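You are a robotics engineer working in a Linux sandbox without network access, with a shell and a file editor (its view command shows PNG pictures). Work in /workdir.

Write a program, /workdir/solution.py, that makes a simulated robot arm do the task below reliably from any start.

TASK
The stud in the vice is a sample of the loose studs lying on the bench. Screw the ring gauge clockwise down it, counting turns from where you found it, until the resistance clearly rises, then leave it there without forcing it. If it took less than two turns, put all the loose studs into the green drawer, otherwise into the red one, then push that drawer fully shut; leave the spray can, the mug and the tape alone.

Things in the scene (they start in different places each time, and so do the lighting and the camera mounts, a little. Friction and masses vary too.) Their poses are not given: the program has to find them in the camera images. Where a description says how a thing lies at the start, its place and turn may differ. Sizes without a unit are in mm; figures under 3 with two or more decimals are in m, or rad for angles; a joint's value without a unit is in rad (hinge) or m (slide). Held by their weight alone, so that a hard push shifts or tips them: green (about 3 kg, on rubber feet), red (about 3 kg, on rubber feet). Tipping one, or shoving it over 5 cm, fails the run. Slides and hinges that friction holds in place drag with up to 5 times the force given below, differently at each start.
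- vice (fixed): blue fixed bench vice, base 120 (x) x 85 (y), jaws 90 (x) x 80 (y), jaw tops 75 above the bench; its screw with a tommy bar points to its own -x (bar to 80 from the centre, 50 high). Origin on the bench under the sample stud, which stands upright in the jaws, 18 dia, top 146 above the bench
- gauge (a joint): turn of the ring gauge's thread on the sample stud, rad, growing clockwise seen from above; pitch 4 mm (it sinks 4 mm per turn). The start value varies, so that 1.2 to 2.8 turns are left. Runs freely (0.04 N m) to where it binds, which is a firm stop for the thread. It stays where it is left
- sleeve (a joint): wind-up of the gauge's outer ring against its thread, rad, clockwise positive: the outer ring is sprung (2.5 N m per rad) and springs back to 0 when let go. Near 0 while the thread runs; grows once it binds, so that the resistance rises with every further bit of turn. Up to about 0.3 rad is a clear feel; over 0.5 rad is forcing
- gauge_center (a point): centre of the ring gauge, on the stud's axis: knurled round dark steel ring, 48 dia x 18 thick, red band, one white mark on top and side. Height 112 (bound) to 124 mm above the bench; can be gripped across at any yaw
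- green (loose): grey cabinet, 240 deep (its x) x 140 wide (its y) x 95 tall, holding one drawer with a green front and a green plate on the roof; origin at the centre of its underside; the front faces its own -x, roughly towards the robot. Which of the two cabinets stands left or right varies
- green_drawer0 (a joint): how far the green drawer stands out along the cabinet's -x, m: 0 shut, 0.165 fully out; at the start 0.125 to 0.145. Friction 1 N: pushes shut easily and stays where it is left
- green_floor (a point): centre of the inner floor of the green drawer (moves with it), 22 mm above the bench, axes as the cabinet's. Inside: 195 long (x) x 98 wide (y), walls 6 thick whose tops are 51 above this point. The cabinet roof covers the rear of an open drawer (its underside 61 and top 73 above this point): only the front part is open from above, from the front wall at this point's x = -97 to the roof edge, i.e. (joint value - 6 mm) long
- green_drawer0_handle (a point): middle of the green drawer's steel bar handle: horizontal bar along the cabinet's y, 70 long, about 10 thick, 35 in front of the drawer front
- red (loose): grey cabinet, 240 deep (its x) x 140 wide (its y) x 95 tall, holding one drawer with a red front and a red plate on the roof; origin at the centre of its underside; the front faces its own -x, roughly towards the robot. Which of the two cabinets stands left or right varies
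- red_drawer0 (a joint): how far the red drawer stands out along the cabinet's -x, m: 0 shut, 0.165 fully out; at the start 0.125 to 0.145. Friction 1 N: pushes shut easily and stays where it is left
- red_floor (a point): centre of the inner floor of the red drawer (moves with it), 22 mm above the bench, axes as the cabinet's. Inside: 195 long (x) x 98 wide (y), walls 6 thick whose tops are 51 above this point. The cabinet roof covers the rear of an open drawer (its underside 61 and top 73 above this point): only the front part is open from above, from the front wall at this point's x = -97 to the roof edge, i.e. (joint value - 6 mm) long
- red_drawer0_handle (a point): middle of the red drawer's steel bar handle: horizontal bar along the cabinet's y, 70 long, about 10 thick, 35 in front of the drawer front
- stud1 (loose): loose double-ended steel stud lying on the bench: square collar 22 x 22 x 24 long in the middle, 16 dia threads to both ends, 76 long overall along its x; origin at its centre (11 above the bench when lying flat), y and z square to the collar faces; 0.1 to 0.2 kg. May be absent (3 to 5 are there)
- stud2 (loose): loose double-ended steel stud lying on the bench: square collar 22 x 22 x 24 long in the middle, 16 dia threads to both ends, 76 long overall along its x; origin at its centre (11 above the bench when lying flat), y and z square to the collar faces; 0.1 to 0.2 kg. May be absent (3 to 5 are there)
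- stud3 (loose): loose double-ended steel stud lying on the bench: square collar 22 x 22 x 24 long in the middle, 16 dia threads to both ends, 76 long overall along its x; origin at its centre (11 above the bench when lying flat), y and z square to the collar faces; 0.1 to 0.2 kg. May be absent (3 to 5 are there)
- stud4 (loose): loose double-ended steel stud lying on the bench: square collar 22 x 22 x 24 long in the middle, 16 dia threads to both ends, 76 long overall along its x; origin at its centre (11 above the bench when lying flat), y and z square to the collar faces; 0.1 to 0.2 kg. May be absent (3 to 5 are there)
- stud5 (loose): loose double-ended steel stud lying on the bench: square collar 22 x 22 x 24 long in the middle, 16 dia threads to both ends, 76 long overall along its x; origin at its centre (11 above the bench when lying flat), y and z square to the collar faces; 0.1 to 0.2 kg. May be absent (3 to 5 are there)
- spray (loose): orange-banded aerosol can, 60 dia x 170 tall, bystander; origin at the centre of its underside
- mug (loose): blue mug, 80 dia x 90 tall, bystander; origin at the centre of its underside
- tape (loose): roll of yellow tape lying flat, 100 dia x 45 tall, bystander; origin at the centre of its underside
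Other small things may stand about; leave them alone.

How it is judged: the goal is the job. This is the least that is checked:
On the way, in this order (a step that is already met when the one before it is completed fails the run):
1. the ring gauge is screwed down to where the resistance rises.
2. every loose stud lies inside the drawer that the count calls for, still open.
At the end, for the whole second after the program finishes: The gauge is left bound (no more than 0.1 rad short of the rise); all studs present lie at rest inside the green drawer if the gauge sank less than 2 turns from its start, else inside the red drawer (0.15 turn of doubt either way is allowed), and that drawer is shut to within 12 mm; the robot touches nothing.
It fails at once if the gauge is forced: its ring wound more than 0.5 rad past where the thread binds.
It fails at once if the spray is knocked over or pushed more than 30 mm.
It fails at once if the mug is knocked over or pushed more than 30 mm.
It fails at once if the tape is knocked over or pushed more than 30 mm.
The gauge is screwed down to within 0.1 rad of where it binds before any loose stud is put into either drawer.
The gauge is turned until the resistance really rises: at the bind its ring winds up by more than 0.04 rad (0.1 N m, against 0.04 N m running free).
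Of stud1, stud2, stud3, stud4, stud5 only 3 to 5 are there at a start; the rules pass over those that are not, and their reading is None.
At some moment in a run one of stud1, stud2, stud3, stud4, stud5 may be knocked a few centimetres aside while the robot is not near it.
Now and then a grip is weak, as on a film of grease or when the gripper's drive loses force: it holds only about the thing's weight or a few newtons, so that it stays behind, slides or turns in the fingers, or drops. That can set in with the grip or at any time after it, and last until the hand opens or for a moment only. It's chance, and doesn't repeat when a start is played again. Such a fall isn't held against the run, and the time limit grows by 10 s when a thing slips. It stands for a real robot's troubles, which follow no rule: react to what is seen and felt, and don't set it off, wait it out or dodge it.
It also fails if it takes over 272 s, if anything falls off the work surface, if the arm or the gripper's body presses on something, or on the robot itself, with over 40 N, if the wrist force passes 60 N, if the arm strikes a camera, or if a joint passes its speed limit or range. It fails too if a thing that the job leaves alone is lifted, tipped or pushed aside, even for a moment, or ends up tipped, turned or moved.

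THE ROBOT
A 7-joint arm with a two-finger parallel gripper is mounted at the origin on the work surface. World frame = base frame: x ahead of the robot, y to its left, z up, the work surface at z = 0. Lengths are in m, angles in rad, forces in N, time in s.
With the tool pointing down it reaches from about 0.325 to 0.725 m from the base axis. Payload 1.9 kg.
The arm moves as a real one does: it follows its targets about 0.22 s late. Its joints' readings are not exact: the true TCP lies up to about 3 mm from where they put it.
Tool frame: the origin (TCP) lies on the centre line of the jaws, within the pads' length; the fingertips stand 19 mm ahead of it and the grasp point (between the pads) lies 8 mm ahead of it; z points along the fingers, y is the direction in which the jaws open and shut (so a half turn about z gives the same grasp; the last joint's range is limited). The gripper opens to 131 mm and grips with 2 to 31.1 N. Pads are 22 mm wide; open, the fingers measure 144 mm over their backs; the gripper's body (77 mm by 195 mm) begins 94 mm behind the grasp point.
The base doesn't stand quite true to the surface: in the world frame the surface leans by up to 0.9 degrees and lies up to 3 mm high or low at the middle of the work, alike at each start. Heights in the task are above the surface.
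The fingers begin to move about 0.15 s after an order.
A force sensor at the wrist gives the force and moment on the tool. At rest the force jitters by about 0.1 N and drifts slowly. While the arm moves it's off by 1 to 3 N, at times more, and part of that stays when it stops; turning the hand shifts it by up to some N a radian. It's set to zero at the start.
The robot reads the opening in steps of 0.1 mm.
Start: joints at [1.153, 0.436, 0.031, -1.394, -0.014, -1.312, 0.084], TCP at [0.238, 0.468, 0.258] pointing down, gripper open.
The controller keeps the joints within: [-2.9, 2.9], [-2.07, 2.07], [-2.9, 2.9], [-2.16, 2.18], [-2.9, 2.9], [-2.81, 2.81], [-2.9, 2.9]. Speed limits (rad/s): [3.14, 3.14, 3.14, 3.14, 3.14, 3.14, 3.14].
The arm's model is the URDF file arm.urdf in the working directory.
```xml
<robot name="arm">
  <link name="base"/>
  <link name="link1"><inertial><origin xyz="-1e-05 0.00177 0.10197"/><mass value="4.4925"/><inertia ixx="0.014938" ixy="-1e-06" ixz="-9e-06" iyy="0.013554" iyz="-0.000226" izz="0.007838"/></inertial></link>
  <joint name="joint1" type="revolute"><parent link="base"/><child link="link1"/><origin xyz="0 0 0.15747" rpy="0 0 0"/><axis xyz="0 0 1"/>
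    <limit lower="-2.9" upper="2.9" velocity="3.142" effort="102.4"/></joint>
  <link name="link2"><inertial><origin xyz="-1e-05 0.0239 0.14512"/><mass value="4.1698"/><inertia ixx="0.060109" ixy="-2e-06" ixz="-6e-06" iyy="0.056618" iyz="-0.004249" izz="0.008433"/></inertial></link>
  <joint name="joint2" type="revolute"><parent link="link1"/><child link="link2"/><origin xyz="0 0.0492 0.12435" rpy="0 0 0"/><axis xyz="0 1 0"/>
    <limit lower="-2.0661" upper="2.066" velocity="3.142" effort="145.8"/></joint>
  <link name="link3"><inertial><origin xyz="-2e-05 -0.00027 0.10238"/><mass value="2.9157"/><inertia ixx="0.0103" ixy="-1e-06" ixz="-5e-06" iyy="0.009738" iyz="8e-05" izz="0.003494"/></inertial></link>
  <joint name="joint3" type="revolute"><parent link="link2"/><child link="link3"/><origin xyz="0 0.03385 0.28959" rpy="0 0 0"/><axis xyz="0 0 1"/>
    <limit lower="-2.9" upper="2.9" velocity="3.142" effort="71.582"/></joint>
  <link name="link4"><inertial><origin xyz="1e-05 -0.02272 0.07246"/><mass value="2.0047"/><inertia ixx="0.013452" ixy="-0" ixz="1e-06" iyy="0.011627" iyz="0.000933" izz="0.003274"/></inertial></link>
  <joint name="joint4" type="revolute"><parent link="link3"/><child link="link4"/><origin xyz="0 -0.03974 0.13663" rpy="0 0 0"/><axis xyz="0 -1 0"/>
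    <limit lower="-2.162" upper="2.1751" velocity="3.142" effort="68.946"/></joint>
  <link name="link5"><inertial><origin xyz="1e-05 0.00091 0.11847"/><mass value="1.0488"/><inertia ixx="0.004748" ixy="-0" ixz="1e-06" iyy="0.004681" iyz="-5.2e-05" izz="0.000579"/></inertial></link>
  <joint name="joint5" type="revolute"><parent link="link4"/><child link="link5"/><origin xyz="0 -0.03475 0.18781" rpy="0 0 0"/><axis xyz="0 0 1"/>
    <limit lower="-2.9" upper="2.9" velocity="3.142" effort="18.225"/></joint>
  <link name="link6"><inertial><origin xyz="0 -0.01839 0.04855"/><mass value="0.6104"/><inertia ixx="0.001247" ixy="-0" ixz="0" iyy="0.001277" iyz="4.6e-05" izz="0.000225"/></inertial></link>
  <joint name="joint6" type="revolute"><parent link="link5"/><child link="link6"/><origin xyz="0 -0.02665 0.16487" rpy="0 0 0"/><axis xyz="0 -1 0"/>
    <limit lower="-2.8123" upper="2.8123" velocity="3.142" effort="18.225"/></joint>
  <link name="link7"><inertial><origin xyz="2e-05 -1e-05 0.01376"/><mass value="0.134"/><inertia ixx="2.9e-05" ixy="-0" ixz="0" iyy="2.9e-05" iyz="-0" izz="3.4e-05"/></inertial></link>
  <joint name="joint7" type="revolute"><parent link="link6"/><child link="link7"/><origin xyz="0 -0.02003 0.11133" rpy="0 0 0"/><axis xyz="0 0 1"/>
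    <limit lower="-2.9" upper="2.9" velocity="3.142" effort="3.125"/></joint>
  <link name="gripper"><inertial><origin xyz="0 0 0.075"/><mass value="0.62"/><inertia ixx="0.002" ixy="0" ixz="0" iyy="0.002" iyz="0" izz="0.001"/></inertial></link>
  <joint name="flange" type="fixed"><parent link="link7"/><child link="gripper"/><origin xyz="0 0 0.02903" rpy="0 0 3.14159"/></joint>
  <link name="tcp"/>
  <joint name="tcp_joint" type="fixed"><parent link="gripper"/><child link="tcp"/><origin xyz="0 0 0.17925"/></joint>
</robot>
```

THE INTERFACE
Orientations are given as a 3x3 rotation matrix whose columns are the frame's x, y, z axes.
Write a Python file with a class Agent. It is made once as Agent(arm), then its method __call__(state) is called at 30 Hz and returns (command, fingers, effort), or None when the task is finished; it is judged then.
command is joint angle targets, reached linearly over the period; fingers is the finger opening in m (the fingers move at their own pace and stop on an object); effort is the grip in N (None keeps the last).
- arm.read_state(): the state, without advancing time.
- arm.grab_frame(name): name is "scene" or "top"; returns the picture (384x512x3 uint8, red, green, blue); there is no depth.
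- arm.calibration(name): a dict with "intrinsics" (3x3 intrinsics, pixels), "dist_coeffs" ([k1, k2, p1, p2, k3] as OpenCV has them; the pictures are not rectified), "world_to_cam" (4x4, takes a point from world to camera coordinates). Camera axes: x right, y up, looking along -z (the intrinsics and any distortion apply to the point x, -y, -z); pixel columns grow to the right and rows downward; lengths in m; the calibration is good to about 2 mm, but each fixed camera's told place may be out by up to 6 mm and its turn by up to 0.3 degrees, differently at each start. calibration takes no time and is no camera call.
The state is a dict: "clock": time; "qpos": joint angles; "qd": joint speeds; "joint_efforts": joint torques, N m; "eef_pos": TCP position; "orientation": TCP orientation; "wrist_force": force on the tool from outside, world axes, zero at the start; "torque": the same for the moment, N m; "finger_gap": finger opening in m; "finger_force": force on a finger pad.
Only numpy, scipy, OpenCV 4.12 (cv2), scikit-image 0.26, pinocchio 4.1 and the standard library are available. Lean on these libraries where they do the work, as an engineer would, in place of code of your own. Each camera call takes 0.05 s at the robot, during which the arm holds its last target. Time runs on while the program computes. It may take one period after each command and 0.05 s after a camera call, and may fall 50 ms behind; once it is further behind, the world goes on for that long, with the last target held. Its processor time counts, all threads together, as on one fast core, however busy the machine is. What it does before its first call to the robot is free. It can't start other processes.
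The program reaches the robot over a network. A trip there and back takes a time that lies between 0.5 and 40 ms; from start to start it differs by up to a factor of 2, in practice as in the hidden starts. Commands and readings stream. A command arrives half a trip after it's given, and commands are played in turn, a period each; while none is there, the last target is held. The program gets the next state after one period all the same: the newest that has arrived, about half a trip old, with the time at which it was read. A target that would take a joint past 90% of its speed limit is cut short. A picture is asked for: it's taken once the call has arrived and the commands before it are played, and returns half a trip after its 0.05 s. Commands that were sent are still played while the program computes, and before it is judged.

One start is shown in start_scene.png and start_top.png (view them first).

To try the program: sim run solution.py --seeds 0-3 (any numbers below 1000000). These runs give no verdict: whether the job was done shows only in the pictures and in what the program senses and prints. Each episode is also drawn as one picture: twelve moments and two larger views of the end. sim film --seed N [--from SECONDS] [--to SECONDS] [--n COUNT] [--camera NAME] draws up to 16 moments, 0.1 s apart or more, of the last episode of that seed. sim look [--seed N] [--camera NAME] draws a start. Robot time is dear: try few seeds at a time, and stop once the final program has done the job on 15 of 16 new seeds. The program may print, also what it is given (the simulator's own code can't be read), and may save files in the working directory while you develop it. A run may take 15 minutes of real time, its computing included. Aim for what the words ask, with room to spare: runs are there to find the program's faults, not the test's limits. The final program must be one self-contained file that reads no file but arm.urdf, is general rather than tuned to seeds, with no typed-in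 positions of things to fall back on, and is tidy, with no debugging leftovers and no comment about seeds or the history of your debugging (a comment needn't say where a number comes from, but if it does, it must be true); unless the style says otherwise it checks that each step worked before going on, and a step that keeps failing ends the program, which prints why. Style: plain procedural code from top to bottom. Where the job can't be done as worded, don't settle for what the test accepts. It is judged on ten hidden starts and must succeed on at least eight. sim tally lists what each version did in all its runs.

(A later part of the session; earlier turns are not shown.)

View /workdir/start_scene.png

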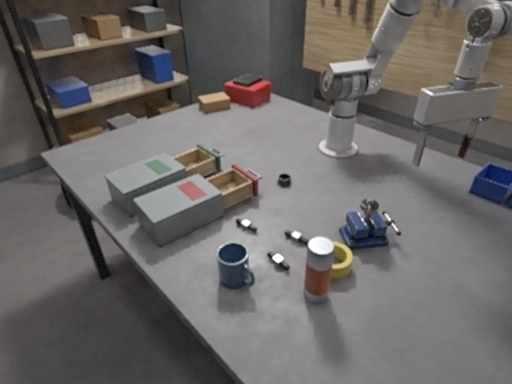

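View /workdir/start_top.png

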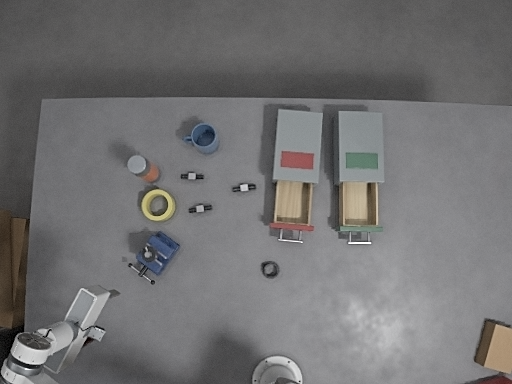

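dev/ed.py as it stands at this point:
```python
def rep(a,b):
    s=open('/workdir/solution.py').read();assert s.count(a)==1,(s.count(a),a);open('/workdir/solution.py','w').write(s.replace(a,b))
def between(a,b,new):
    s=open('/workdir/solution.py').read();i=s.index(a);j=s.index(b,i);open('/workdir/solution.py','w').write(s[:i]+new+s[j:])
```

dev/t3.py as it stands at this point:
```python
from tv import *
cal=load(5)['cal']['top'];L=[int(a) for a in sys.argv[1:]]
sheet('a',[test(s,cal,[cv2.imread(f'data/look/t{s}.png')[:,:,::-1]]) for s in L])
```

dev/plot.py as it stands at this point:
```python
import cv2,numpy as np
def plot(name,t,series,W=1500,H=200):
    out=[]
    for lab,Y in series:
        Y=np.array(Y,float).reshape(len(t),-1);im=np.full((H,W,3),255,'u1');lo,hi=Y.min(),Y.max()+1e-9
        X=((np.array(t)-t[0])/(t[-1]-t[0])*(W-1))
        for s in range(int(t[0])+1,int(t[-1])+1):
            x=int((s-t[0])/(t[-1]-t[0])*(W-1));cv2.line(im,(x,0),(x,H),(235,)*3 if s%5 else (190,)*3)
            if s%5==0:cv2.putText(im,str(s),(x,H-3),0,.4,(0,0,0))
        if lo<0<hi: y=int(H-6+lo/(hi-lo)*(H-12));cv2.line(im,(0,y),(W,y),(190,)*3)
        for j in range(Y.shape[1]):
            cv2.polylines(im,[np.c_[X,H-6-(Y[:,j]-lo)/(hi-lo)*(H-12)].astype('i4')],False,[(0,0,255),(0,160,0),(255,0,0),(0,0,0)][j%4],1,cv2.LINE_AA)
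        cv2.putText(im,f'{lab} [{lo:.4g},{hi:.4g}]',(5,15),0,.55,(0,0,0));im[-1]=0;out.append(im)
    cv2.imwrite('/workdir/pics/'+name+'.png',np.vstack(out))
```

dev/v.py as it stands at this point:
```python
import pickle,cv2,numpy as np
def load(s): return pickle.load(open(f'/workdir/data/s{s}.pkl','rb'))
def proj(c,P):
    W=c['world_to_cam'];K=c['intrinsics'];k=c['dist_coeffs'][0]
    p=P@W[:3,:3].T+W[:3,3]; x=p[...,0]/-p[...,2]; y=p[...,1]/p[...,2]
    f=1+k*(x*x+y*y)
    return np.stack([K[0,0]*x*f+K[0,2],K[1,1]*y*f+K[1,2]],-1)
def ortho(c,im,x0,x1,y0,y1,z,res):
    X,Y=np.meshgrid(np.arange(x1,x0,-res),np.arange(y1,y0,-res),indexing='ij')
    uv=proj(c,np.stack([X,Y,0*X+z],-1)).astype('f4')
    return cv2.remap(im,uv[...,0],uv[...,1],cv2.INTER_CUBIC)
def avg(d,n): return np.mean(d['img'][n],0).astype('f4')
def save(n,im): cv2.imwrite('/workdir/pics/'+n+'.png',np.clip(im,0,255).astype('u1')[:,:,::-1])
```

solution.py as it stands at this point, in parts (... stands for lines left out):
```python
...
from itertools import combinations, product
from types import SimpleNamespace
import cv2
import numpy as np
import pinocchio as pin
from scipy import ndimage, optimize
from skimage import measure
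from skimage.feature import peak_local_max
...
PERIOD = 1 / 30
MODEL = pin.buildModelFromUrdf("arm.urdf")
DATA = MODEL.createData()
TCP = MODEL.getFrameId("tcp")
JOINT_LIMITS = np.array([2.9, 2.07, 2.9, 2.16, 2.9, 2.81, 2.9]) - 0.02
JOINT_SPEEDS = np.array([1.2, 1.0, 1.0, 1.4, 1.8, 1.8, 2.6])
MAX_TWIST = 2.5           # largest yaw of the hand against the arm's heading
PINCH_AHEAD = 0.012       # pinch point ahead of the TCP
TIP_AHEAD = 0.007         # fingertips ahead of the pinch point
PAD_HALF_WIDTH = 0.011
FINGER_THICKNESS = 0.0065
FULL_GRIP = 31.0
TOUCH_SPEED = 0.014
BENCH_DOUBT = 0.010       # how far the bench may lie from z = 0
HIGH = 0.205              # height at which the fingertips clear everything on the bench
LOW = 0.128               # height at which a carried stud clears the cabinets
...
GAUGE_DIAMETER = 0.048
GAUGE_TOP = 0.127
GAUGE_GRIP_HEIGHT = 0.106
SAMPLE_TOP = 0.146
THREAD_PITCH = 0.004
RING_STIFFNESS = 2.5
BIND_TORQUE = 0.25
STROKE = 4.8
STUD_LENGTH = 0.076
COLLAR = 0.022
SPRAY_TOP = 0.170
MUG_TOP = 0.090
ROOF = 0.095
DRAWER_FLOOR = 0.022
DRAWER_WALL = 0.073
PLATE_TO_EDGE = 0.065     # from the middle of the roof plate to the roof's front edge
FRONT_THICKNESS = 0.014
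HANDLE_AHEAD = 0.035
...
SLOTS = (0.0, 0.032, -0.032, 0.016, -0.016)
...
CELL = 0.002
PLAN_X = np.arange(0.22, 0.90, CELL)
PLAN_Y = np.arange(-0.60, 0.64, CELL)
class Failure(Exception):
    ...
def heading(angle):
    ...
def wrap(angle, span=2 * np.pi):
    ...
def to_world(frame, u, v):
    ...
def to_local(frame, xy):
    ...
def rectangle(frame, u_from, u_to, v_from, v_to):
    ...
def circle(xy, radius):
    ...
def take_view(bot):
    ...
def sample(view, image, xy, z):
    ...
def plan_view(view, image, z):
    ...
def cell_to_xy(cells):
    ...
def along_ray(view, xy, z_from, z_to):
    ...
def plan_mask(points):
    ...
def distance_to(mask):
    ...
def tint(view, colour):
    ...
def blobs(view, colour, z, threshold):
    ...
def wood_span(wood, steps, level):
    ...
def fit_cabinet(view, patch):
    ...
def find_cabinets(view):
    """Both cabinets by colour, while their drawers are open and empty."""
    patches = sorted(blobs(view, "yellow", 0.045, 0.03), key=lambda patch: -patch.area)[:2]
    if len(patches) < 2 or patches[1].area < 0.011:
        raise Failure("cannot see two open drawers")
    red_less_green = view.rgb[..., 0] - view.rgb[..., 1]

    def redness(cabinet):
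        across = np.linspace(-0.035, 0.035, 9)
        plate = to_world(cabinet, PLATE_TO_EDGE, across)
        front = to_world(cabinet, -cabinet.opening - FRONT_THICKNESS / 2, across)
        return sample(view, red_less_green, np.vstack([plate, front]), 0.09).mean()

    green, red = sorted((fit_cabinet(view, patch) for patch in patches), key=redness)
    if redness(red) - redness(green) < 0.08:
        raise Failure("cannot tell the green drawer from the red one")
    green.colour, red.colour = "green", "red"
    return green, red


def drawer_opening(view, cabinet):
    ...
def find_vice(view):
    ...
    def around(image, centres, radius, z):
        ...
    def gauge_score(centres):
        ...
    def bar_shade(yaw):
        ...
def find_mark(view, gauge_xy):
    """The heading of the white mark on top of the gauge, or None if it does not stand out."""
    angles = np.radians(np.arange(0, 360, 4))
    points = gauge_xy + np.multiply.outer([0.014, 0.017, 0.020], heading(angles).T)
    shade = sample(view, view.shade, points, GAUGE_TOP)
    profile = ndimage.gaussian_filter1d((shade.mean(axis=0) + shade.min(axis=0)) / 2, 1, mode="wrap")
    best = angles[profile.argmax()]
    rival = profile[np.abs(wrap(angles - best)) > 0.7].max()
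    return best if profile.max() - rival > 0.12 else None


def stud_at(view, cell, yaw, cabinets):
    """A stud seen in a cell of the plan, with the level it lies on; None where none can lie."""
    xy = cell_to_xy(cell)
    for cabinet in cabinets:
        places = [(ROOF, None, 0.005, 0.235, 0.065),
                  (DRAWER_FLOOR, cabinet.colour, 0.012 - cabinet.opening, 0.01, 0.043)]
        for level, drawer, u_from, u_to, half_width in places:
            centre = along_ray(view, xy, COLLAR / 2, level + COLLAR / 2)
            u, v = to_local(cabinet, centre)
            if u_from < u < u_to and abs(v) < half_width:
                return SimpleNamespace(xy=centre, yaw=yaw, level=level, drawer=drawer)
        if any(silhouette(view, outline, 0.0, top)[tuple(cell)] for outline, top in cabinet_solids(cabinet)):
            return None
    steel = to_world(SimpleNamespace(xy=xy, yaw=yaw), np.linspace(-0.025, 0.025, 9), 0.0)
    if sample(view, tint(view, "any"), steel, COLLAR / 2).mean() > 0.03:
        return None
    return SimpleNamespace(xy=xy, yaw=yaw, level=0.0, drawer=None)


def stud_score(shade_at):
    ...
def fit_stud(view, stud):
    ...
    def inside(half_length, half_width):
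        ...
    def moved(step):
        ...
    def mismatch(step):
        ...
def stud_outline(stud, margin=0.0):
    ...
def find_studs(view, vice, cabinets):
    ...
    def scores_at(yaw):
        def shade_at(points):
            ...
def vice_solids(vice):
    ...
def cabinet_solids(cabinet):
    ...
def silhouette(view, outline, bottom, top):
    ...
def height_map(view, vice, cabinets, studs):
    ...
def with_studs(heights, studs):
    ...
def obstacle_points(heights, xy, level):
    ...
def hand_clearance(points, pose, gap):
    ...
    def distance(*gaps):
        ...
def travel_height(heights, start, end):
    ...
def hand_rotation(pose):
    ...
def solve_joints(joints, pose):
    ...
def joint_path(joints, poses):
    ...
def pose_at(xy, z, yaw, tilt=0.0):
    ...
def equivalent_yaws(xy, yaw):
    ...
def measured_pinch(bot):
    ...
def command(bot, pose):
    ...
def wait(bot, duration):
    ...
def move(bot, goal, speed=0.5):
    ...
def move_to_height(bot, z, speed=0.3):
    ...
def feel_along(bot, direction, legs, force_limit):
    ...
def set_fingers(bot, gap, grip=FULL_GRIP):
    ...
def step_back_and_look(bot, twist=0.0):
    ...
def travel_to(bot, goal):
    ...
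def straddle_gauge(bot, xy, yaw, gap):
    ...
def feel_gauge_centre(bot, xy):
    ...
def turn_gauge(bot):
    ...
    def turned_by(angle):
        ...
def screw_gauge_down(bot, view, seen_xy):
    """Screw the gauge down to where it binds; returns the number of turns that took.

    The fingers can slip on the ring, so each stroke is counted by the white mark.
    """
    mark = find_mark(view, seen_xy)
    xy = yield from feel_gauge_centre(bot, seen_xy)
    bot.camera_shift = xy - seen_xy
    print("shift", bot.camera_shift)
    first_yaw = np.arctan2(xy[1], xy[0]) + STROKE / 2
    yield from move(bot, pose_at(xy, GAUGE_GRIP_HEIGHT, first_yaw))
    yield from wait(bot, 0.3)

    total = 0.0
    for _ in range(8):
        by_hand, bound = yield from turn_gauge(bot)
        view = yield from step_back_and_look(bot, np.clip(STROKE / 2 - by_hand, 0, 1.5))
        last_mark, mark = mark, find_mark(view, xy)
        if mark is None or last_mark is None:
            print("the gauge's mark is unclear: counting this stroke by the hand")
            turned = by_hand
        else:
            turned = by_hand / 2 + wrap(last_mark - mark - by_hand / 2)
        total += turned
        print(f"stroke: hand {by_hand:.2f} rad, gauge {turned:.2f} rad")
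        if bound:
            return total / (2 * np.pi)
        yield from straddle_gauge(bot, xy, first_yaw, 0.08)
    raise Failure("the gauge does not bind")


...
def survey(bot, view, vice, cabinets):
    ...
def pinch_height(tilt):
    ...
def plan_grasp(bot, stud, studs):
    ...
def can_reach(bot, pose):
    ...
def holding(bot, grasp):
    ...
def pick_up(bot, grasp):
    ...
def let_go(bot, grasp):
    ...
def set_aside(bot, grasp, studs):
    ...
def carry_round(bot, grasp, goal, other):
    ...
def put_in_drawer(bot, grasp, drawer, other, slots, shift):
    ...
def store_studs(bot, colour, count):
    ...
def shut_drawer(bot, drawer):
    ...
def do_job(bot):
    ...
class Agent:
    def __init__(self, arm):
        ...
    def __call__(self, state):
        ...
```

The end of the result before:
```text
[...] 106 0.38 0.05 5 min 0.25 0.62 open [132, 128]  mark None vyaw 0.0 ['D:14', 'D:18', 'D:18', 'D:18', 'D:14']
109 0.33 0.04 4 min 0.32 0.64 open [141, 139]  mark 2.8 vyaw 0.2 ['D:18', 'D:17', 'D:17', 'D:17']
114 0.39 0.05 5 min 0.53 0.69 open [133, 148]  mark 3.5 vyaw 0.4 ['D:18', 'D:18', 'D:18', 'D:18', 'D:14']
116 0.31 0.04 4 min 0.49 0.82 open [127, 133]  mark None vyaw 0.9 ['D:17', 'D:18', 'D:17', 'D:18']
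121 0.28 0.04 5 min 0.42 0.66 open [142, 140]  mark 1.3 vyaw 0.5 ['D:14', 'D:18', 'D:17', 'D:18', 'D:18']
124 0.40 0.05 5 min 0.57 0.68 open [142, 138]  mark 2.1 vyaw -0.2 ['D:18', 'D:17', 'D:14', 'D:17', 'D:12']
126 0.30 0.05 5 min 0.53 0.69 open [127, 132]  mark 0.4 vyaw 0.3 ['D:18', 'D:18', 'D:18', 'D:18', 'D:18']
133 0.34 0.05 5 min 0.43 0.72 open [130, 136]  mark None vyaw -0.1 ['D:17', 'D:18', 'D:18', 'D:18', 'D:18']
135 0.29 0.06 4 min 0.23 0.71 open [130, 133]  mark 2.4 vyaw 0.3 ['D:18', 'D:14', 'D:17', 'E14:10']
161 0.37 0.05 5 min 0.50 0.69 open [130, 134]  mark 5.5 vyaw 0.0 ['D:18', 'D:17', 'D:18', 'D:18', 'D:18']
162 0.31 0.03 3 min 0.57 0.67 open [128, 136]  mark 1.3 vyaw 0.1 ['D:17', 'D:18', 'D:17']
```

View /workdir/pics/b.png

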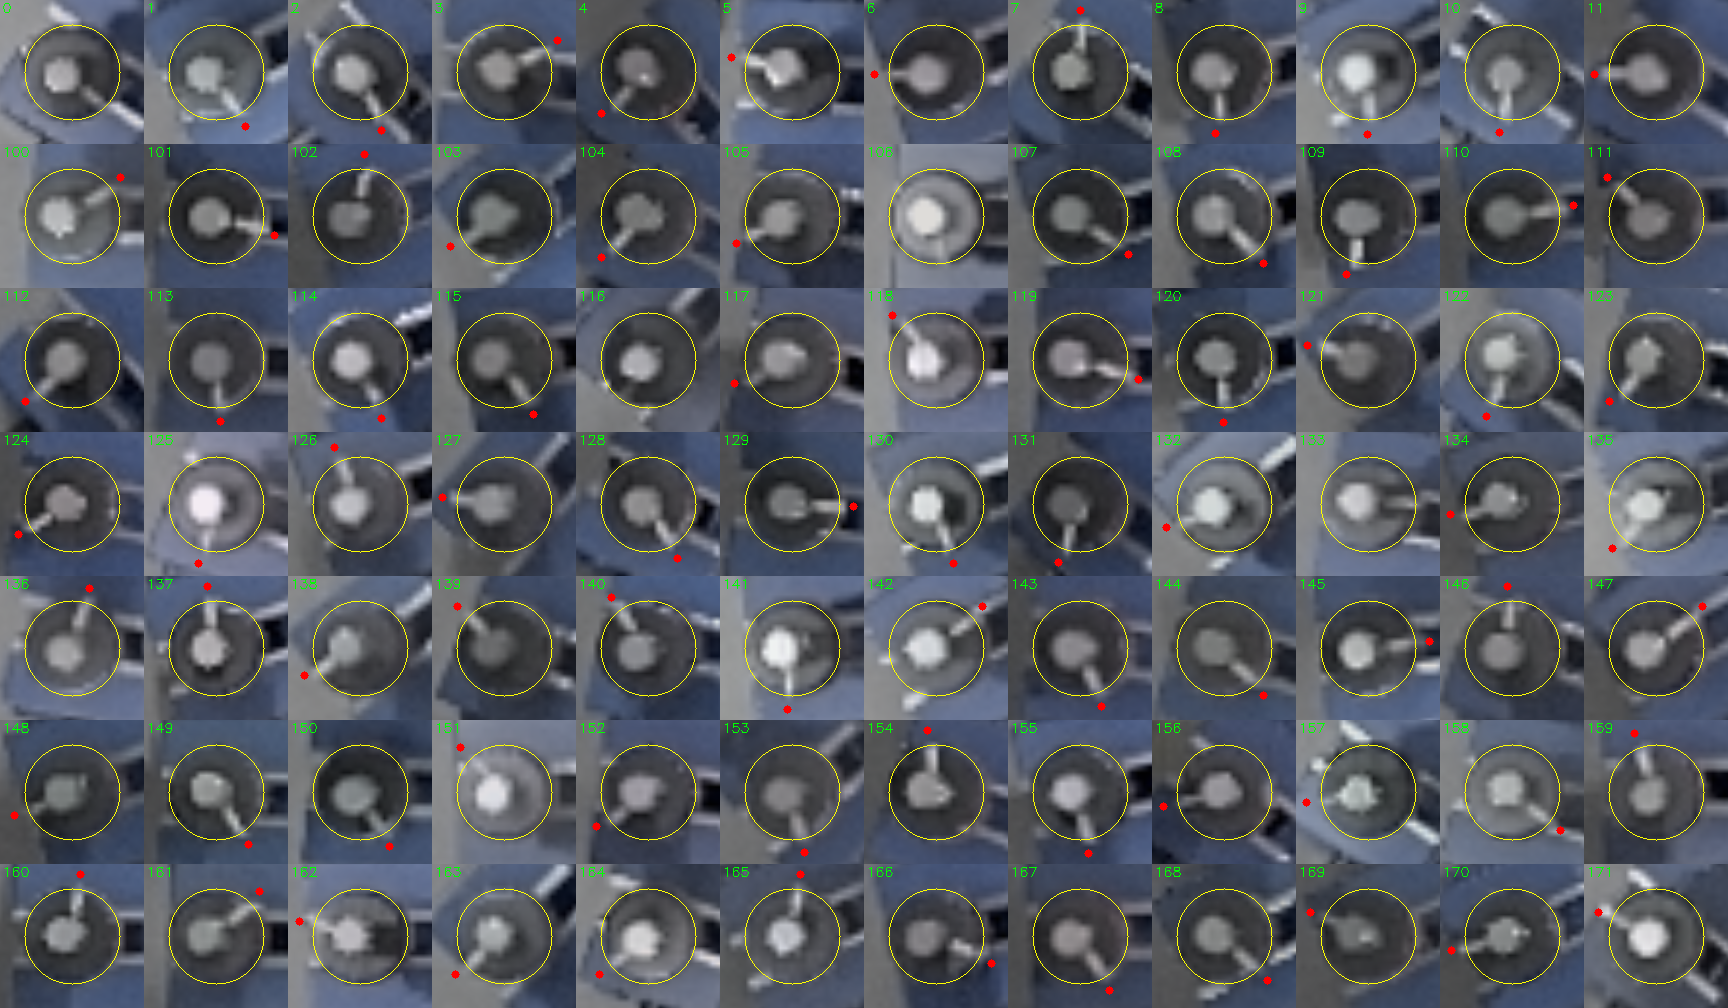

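```bash
cd /workdir/dev; python3 - <<'E'
from ed import *
between("    points = gauge_xy + np","def stud_at",'''    points = gauge_xy + np.multiply.outer([0.015, 0.018, 0.021], heading(angles).T)
    shade = sample(view, view.shade, points, GAUGE_TOP)
    narrow = ndimage.white_tophat(shade, size=(1, 15), mode="wrap")
    profile = ndimage.gaussian_filter1d(narrow.mean(axis=0) + narrow.min(axis=0), 1, mode="wrap")
    best = angles[profile.argmax()]
    rival = profile[np.abs(wrap(angles - best)) > 0.7].max()
    return best if profile.max() > 1.4 * rival + 0.08 else None


''')
rep('''        last_mark, mark = mark, find_mark(view, xy)
''','''        last_mark, mark = mark, find_mark(view, xy)
''')
rep('''            turned = by_hand
        else:''','''            turned = by_hand
            if last_mark is not None:
                mark = last_mark - by_hand
        else:''')
rep('''    green.colour, red.colour = "green", "red"
''','''
    # The plate's place across the cabinet, where it shows, gives a better yaw than the wood alone.
    steps = np.arange(-0.075, 0.0751, 0.001)
    plate_profile = np.repeat([-1, 1, 0, 1, -1], [10, 10, 77, 10, 10]) / 20
    for cabinet, colour, sign in ((green, "green", -1), (red, "red", 1)):
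        cabinet.colour = colour
        points = to_world(cabinet, *np.meshgrid(PLATE_TO_EDGE + np.linspace(-0.015, 0.015, 7), steps))
        across = sign * sample(view, red_less_green, points, ROOF).mean(axis=1)
        contrast = np.correlate(across, plate_profile)
        if contrast.max() > 0.04:
            turn = 0.001 * (contrast.argmax() - len(contrast) // 2) / (PLATE_TO_EDGE + cabinet.opening / 2)
            cabinet.xy = to_world(cabinet, 0.0, turn * cabinet.opening / 2)
            cabinet.yaw += turn
''')
E
python3 tv.py | cut -c1-130; python3 tv.py 100 172 | grep -E "FAIL|None"; python3 t3.py 106 135 100 109 124 162 >/dev/null
cat > run.py <<'E'
import sys,os,pickle,time,types,traceback,numpy as np
S=types.ModuleType('sol');exec(compile(open('/workdir/solution.py').read(),'solution.py','exec'),S.__dict__)
class Arm:
    def __init__(s,a,o): s.a=a;s.o=o
    def grab_frame(s,n):
        im=s.a.grab_frame(n);s.o.ims.append((s.o.log[-1]['clock'] if s.o.log else 0,im,s.o.ag.bot.camera_shift.copy()));return im
    def __getattr__(s,k): return getattr(s.a,k)
class Agent:
    def __init__(s,arm):
        s.log=[];s.ims=[];s.arm=arm;s.ag=S.Agent(Arm(arm,s));s.name='/workdir/data/r_%d.pkl'%(time.time()*1000%1e9*1000+os.getpid()%1000);print(s.name)
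    def __call__(s,st):
        try: r=s.ag(st)
        except Exception: print(traceback.format_exc());r=None
        s.log.append(dict(st,pose=s.ag.bot.pose.copy(),f=s.ag.bot.gap))
        if r is None: pickle.dump((s.log,s.ims,s.arm.calibration('top')),open(s.name,'wb'))
        return r
E
cd ..; time sim run dev/run.py --seeds 3
```

View /workdir/pics/a.png

```text
0 0.33 0.03 4 min 0.55 0.73 open [142, 129] [[0.645, -0.313, 3.0, 141], [0.683, -0.086, -2.8, 130]] mark 3.8 vyaw -0.5 ['D:17', 'D
1 0.27 0.05 5 min 0.38 0.72 open [130, 134] [[0.606, -0.303, 0.1, 130], [0.666, -0.093, 1.3, 134]] mark 3.6 vyaw 0.5 ['D:17', 'D:1
2 0.38 0.04 4 min 0.60 0.72 open [136, 141] [[0.558, -0.383, -4.3, 136], [0.639, -0.211, -2.3, 141]] mark 3.6 vyaw -0.8 ['D:18', '
3 0.34 0.05 5 min 0.65 0.78 open [141, 148] [[0.576, -0.389, -1.9, 141], [0.653, -0.177, 1.6, 148]] mark 5.2 vyaw -0.1 ['D:14', 'D
4 0.32 0.06 5 min 0.65 0.78 open [144, 133] [[0.621, -0.3, -2.7, 144], [0.676, -0.103, 0.1, 133]] mark 2.3 vyaw -0.9 ['D:17', 'D:1
5 0.35 0.04 4 min 0.63 0.79 open [143, 145] [[0.674, -0.074, -2.9, 143], [0.639, -0.322, -1.5, 145]] mark 1.3 vyaw -0.0 ['D:18', '
6 0.35 0.04 4 min 0.45 0.84 open [140, 138] [[0.644, -0.191, -0.8, 140], [0.625, -0.378, 4.5, 139]] mark 1.6 vyaw 0.4 ['D:18', 'D:
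7 0.46 0.05 5 min 0.64 0.77 open [137, 139] [[0.623, -0.381, 4.0, 137], [0.642, -0.181, -0.4, 139]] mark 0.0 vyaw -0.5 ['D:17', 'D
8 0.34 0.03 3 min 0.72 0.85 open [141, 133] [[0.662, -0.131, -1.9, 141], [0.609, -0.34, -3.3, 133]] mark 3.0 vyaw 0.1 ['D:17', 'D:
9 0.37 0.04 4 min 0.59 0.78 open [145, 143] [[0.646, -0.16, 4.7, 145], [0.579, -0.356, -4.0, 143]] mark 3.1 vyaw 0.5 ['D:17', 'D:1
10 0.31 0.03 3 min 0.58 0.87 open [142, 145] [[0.604, -0.397, 3.9, 142], [0.651, -0.164, -0.4, 146]] mark 2.9 vyaw -0.6 ['D:18', '
11 0.33 0.03 3 min 0.63 0.80 open [128, 140] [[0.658, -0.09, -4.2, 128], [0.687, -0.271, -0.4, 140]] mark 1.6 vyaw -0.6 ['D:17', '
seed 3: ran (156.65 s, 2.58 s of it while the program computed)
  peaks (forces smoothed over 0.04 s; joint_speed as a share of its limit): {'wrist_N': 12.83, 'joint_speed': 0.79}
  printed:
    /workdir/data/r_222538875161.pkl
    5 loose studs
    centre -0.00012000000000000205 4.591645775393701 0.003696339992121874 0.003696339992121874
    centre -0.00012000000000000205 -4.712669032093472 -0.003710789548852363 -0.003710789548852363
    centre -0.00012000000000000205 0.2605961472844424 1.484495340586683e-05 1.484495340586683e-05
    shift [-0.00225666  0.00473818]
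    stroke: hand 4.81 rad, gauge 4.82 rad
    stroke: hand 4.81 rad, gauge 4.82 rad
    the resistance rose to 0.30 N m
    stroke: hand 2.14 rad, gauge 2.09 rad
    the gauge took 1.87 turns: the studs go into the green drawer
    t 48.4 open 0.14149999999999996 inside [] loose 5
    grasp [ 0.487  0.072  0.007 -1.09   0.   ] 0.041999999999999996 0.018000000000000002
    touch -0.00044416687224433597
    gap 0.02184
    place 0.0 -0.006501162793627273
    t 64.0 open 0.14099999999999996 inside [array([-0.0694, -0.0023, -0.0276,  0.9035])] loose 4
    grasp [0.525 0.037 0.007 0.692 0.   ] 0.041999999999999996 0.018000000000000002
    touch -0.0007214361440957542
    gap 0.02184
    place 0.032 -0.0063506531171006915
    t 80.0 open 0.14099999999999996 inside [array([-0.0694, -0.0022, -0.0179,  0.8749]), array([-0.0346, -0.0014,  0.0089,  0.8171])] loose 3
    grasp [0.592 0.143 0.007 1.478 0.   ] 0.041999999999999996 0.016741430049439357
    touch 0.0003211747582074079
    gap 0.02198
    place -0.032 -0.006692936114322742
    t 96.8 open 0.14099999999999996 inside [array([-9.930e-02, -8.000e-04,  2.580e-02,  8.253e-01]), array([-0.0673, -0.0026, -0.0129,  0.8075]), array([-0.0343, -0.0014, -0.0025,  0.7887])] loose 2
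    grasp [ 0.704 -0.025  0.007  0.792  0.   ] 0.041999999999999996 0.01480000000000001
    touch -0.0017435583169780845
    gap 0.02184
    place 0.016 0.014964578219966301
    t 115.2 open 0.14099999999999996 inside [array([-0.0991, -0.0009,  0.025 ,  0.8225]), array([-0.068 , -0.0031,  0.0175,  0.7506]), array([-0.0346, -0.001 ,  0.0179,  0.734 ])] loose 1
    grasp [0.408 0.139 0.007 1.602 0.   ] 0.096 0.012
    touch 0.0006093943995599564
    gap 0.07573999999999999
    t 128.2 open 0.14099999999999996 inside [array([-0.0992, -0.001 ,  0.0267,  0.8274]), array([-0.068 , -0.0031,  0.0197,  0.7506]), array([-0.0345, -0.0015,  0.0219,  0.7401])] loose 1
    grasp [ 0.424  0.077  0.007 -0.68   0.   ] 0.036 0.012991741068301945
    touch -0.00018757262634322858
    gap 0.02184
    place -0.016 0.015578471910937593
    t 142.4 open 0.14099999999999996 inside [array([-0.0989, -0.001 , -0.029 ,  0.756 ]), array([-0.068 , -0.0033,  0.0163,  0.708 ]), array([-0.0349, -0.0019,  0.0045,  0.7411])] loose 0
    pushed 0.0008753559218437068
    opening -0.0
    done: the green drawer is shut
seed 3 drawn, picture: /workdir/pics/film_17_3.png
1 run

real	2m19.691s
user	0m0.018s
sys	0m0.011s
```

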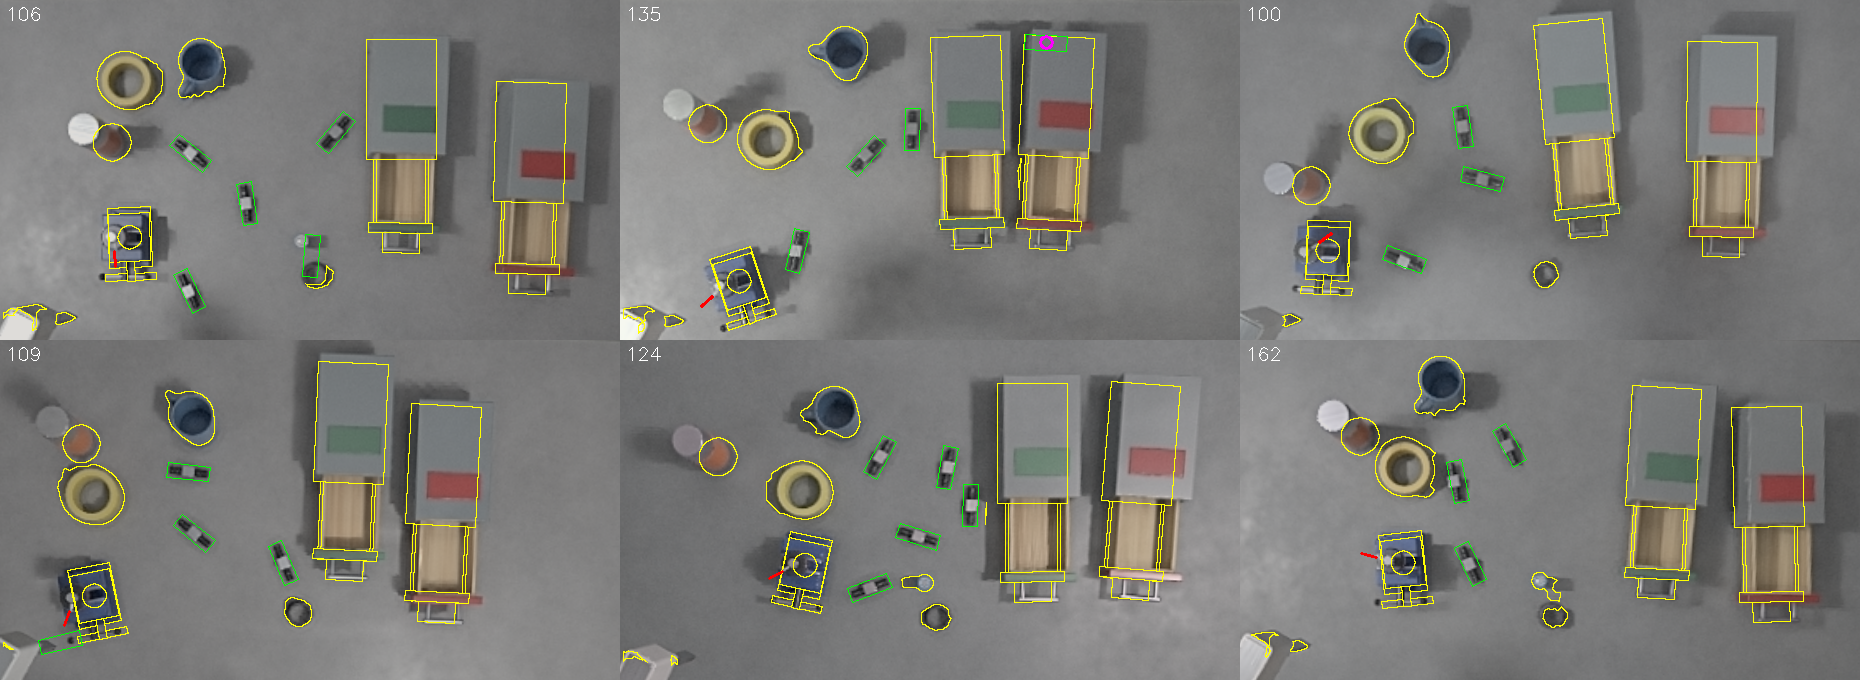

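```bash
cd /workdir/dev; cat > pl.py <<'E'
import sys,pickle,numpy as np;from plot import plot;from v import *
L,I,cal=pickle.load(open(sys.argv[1],'rb'));t0,t1=map(float,sys.argv[2:4]);L=[l for l in L if t0<=l['clock']<=t1];g=lambda k:np.array([l[k] for l in L])
plot('b',g('clock'),[('pos',g('eef_pos')),('F',g('wrist_force')),('Tz',g('torque')[:,2]),('q7',g('qpos')[:,6]),('gap',np.c_[g('finger_gap'),g('f')]),('ff',g('finger_force'))],W=1800,H=170)
ims=[ortho(cal,im,.33,.72,-.48,.0,.04,.001) for t,im,_ in I[::2] if t0<=t<=t1];ims+=[ims[0]*0]*(-len(ims)%4)
save('a',np.vstack([np.hstack(ims[i:i+4]) for i in range(0,len(ims),4)]))
E
python3 pl.py ../data/r_222538875161.pkl 0 160
```

View /workdir/pics/film_17_3.png

View /workdir/pics/b.png

View /workdir/pics/a.png

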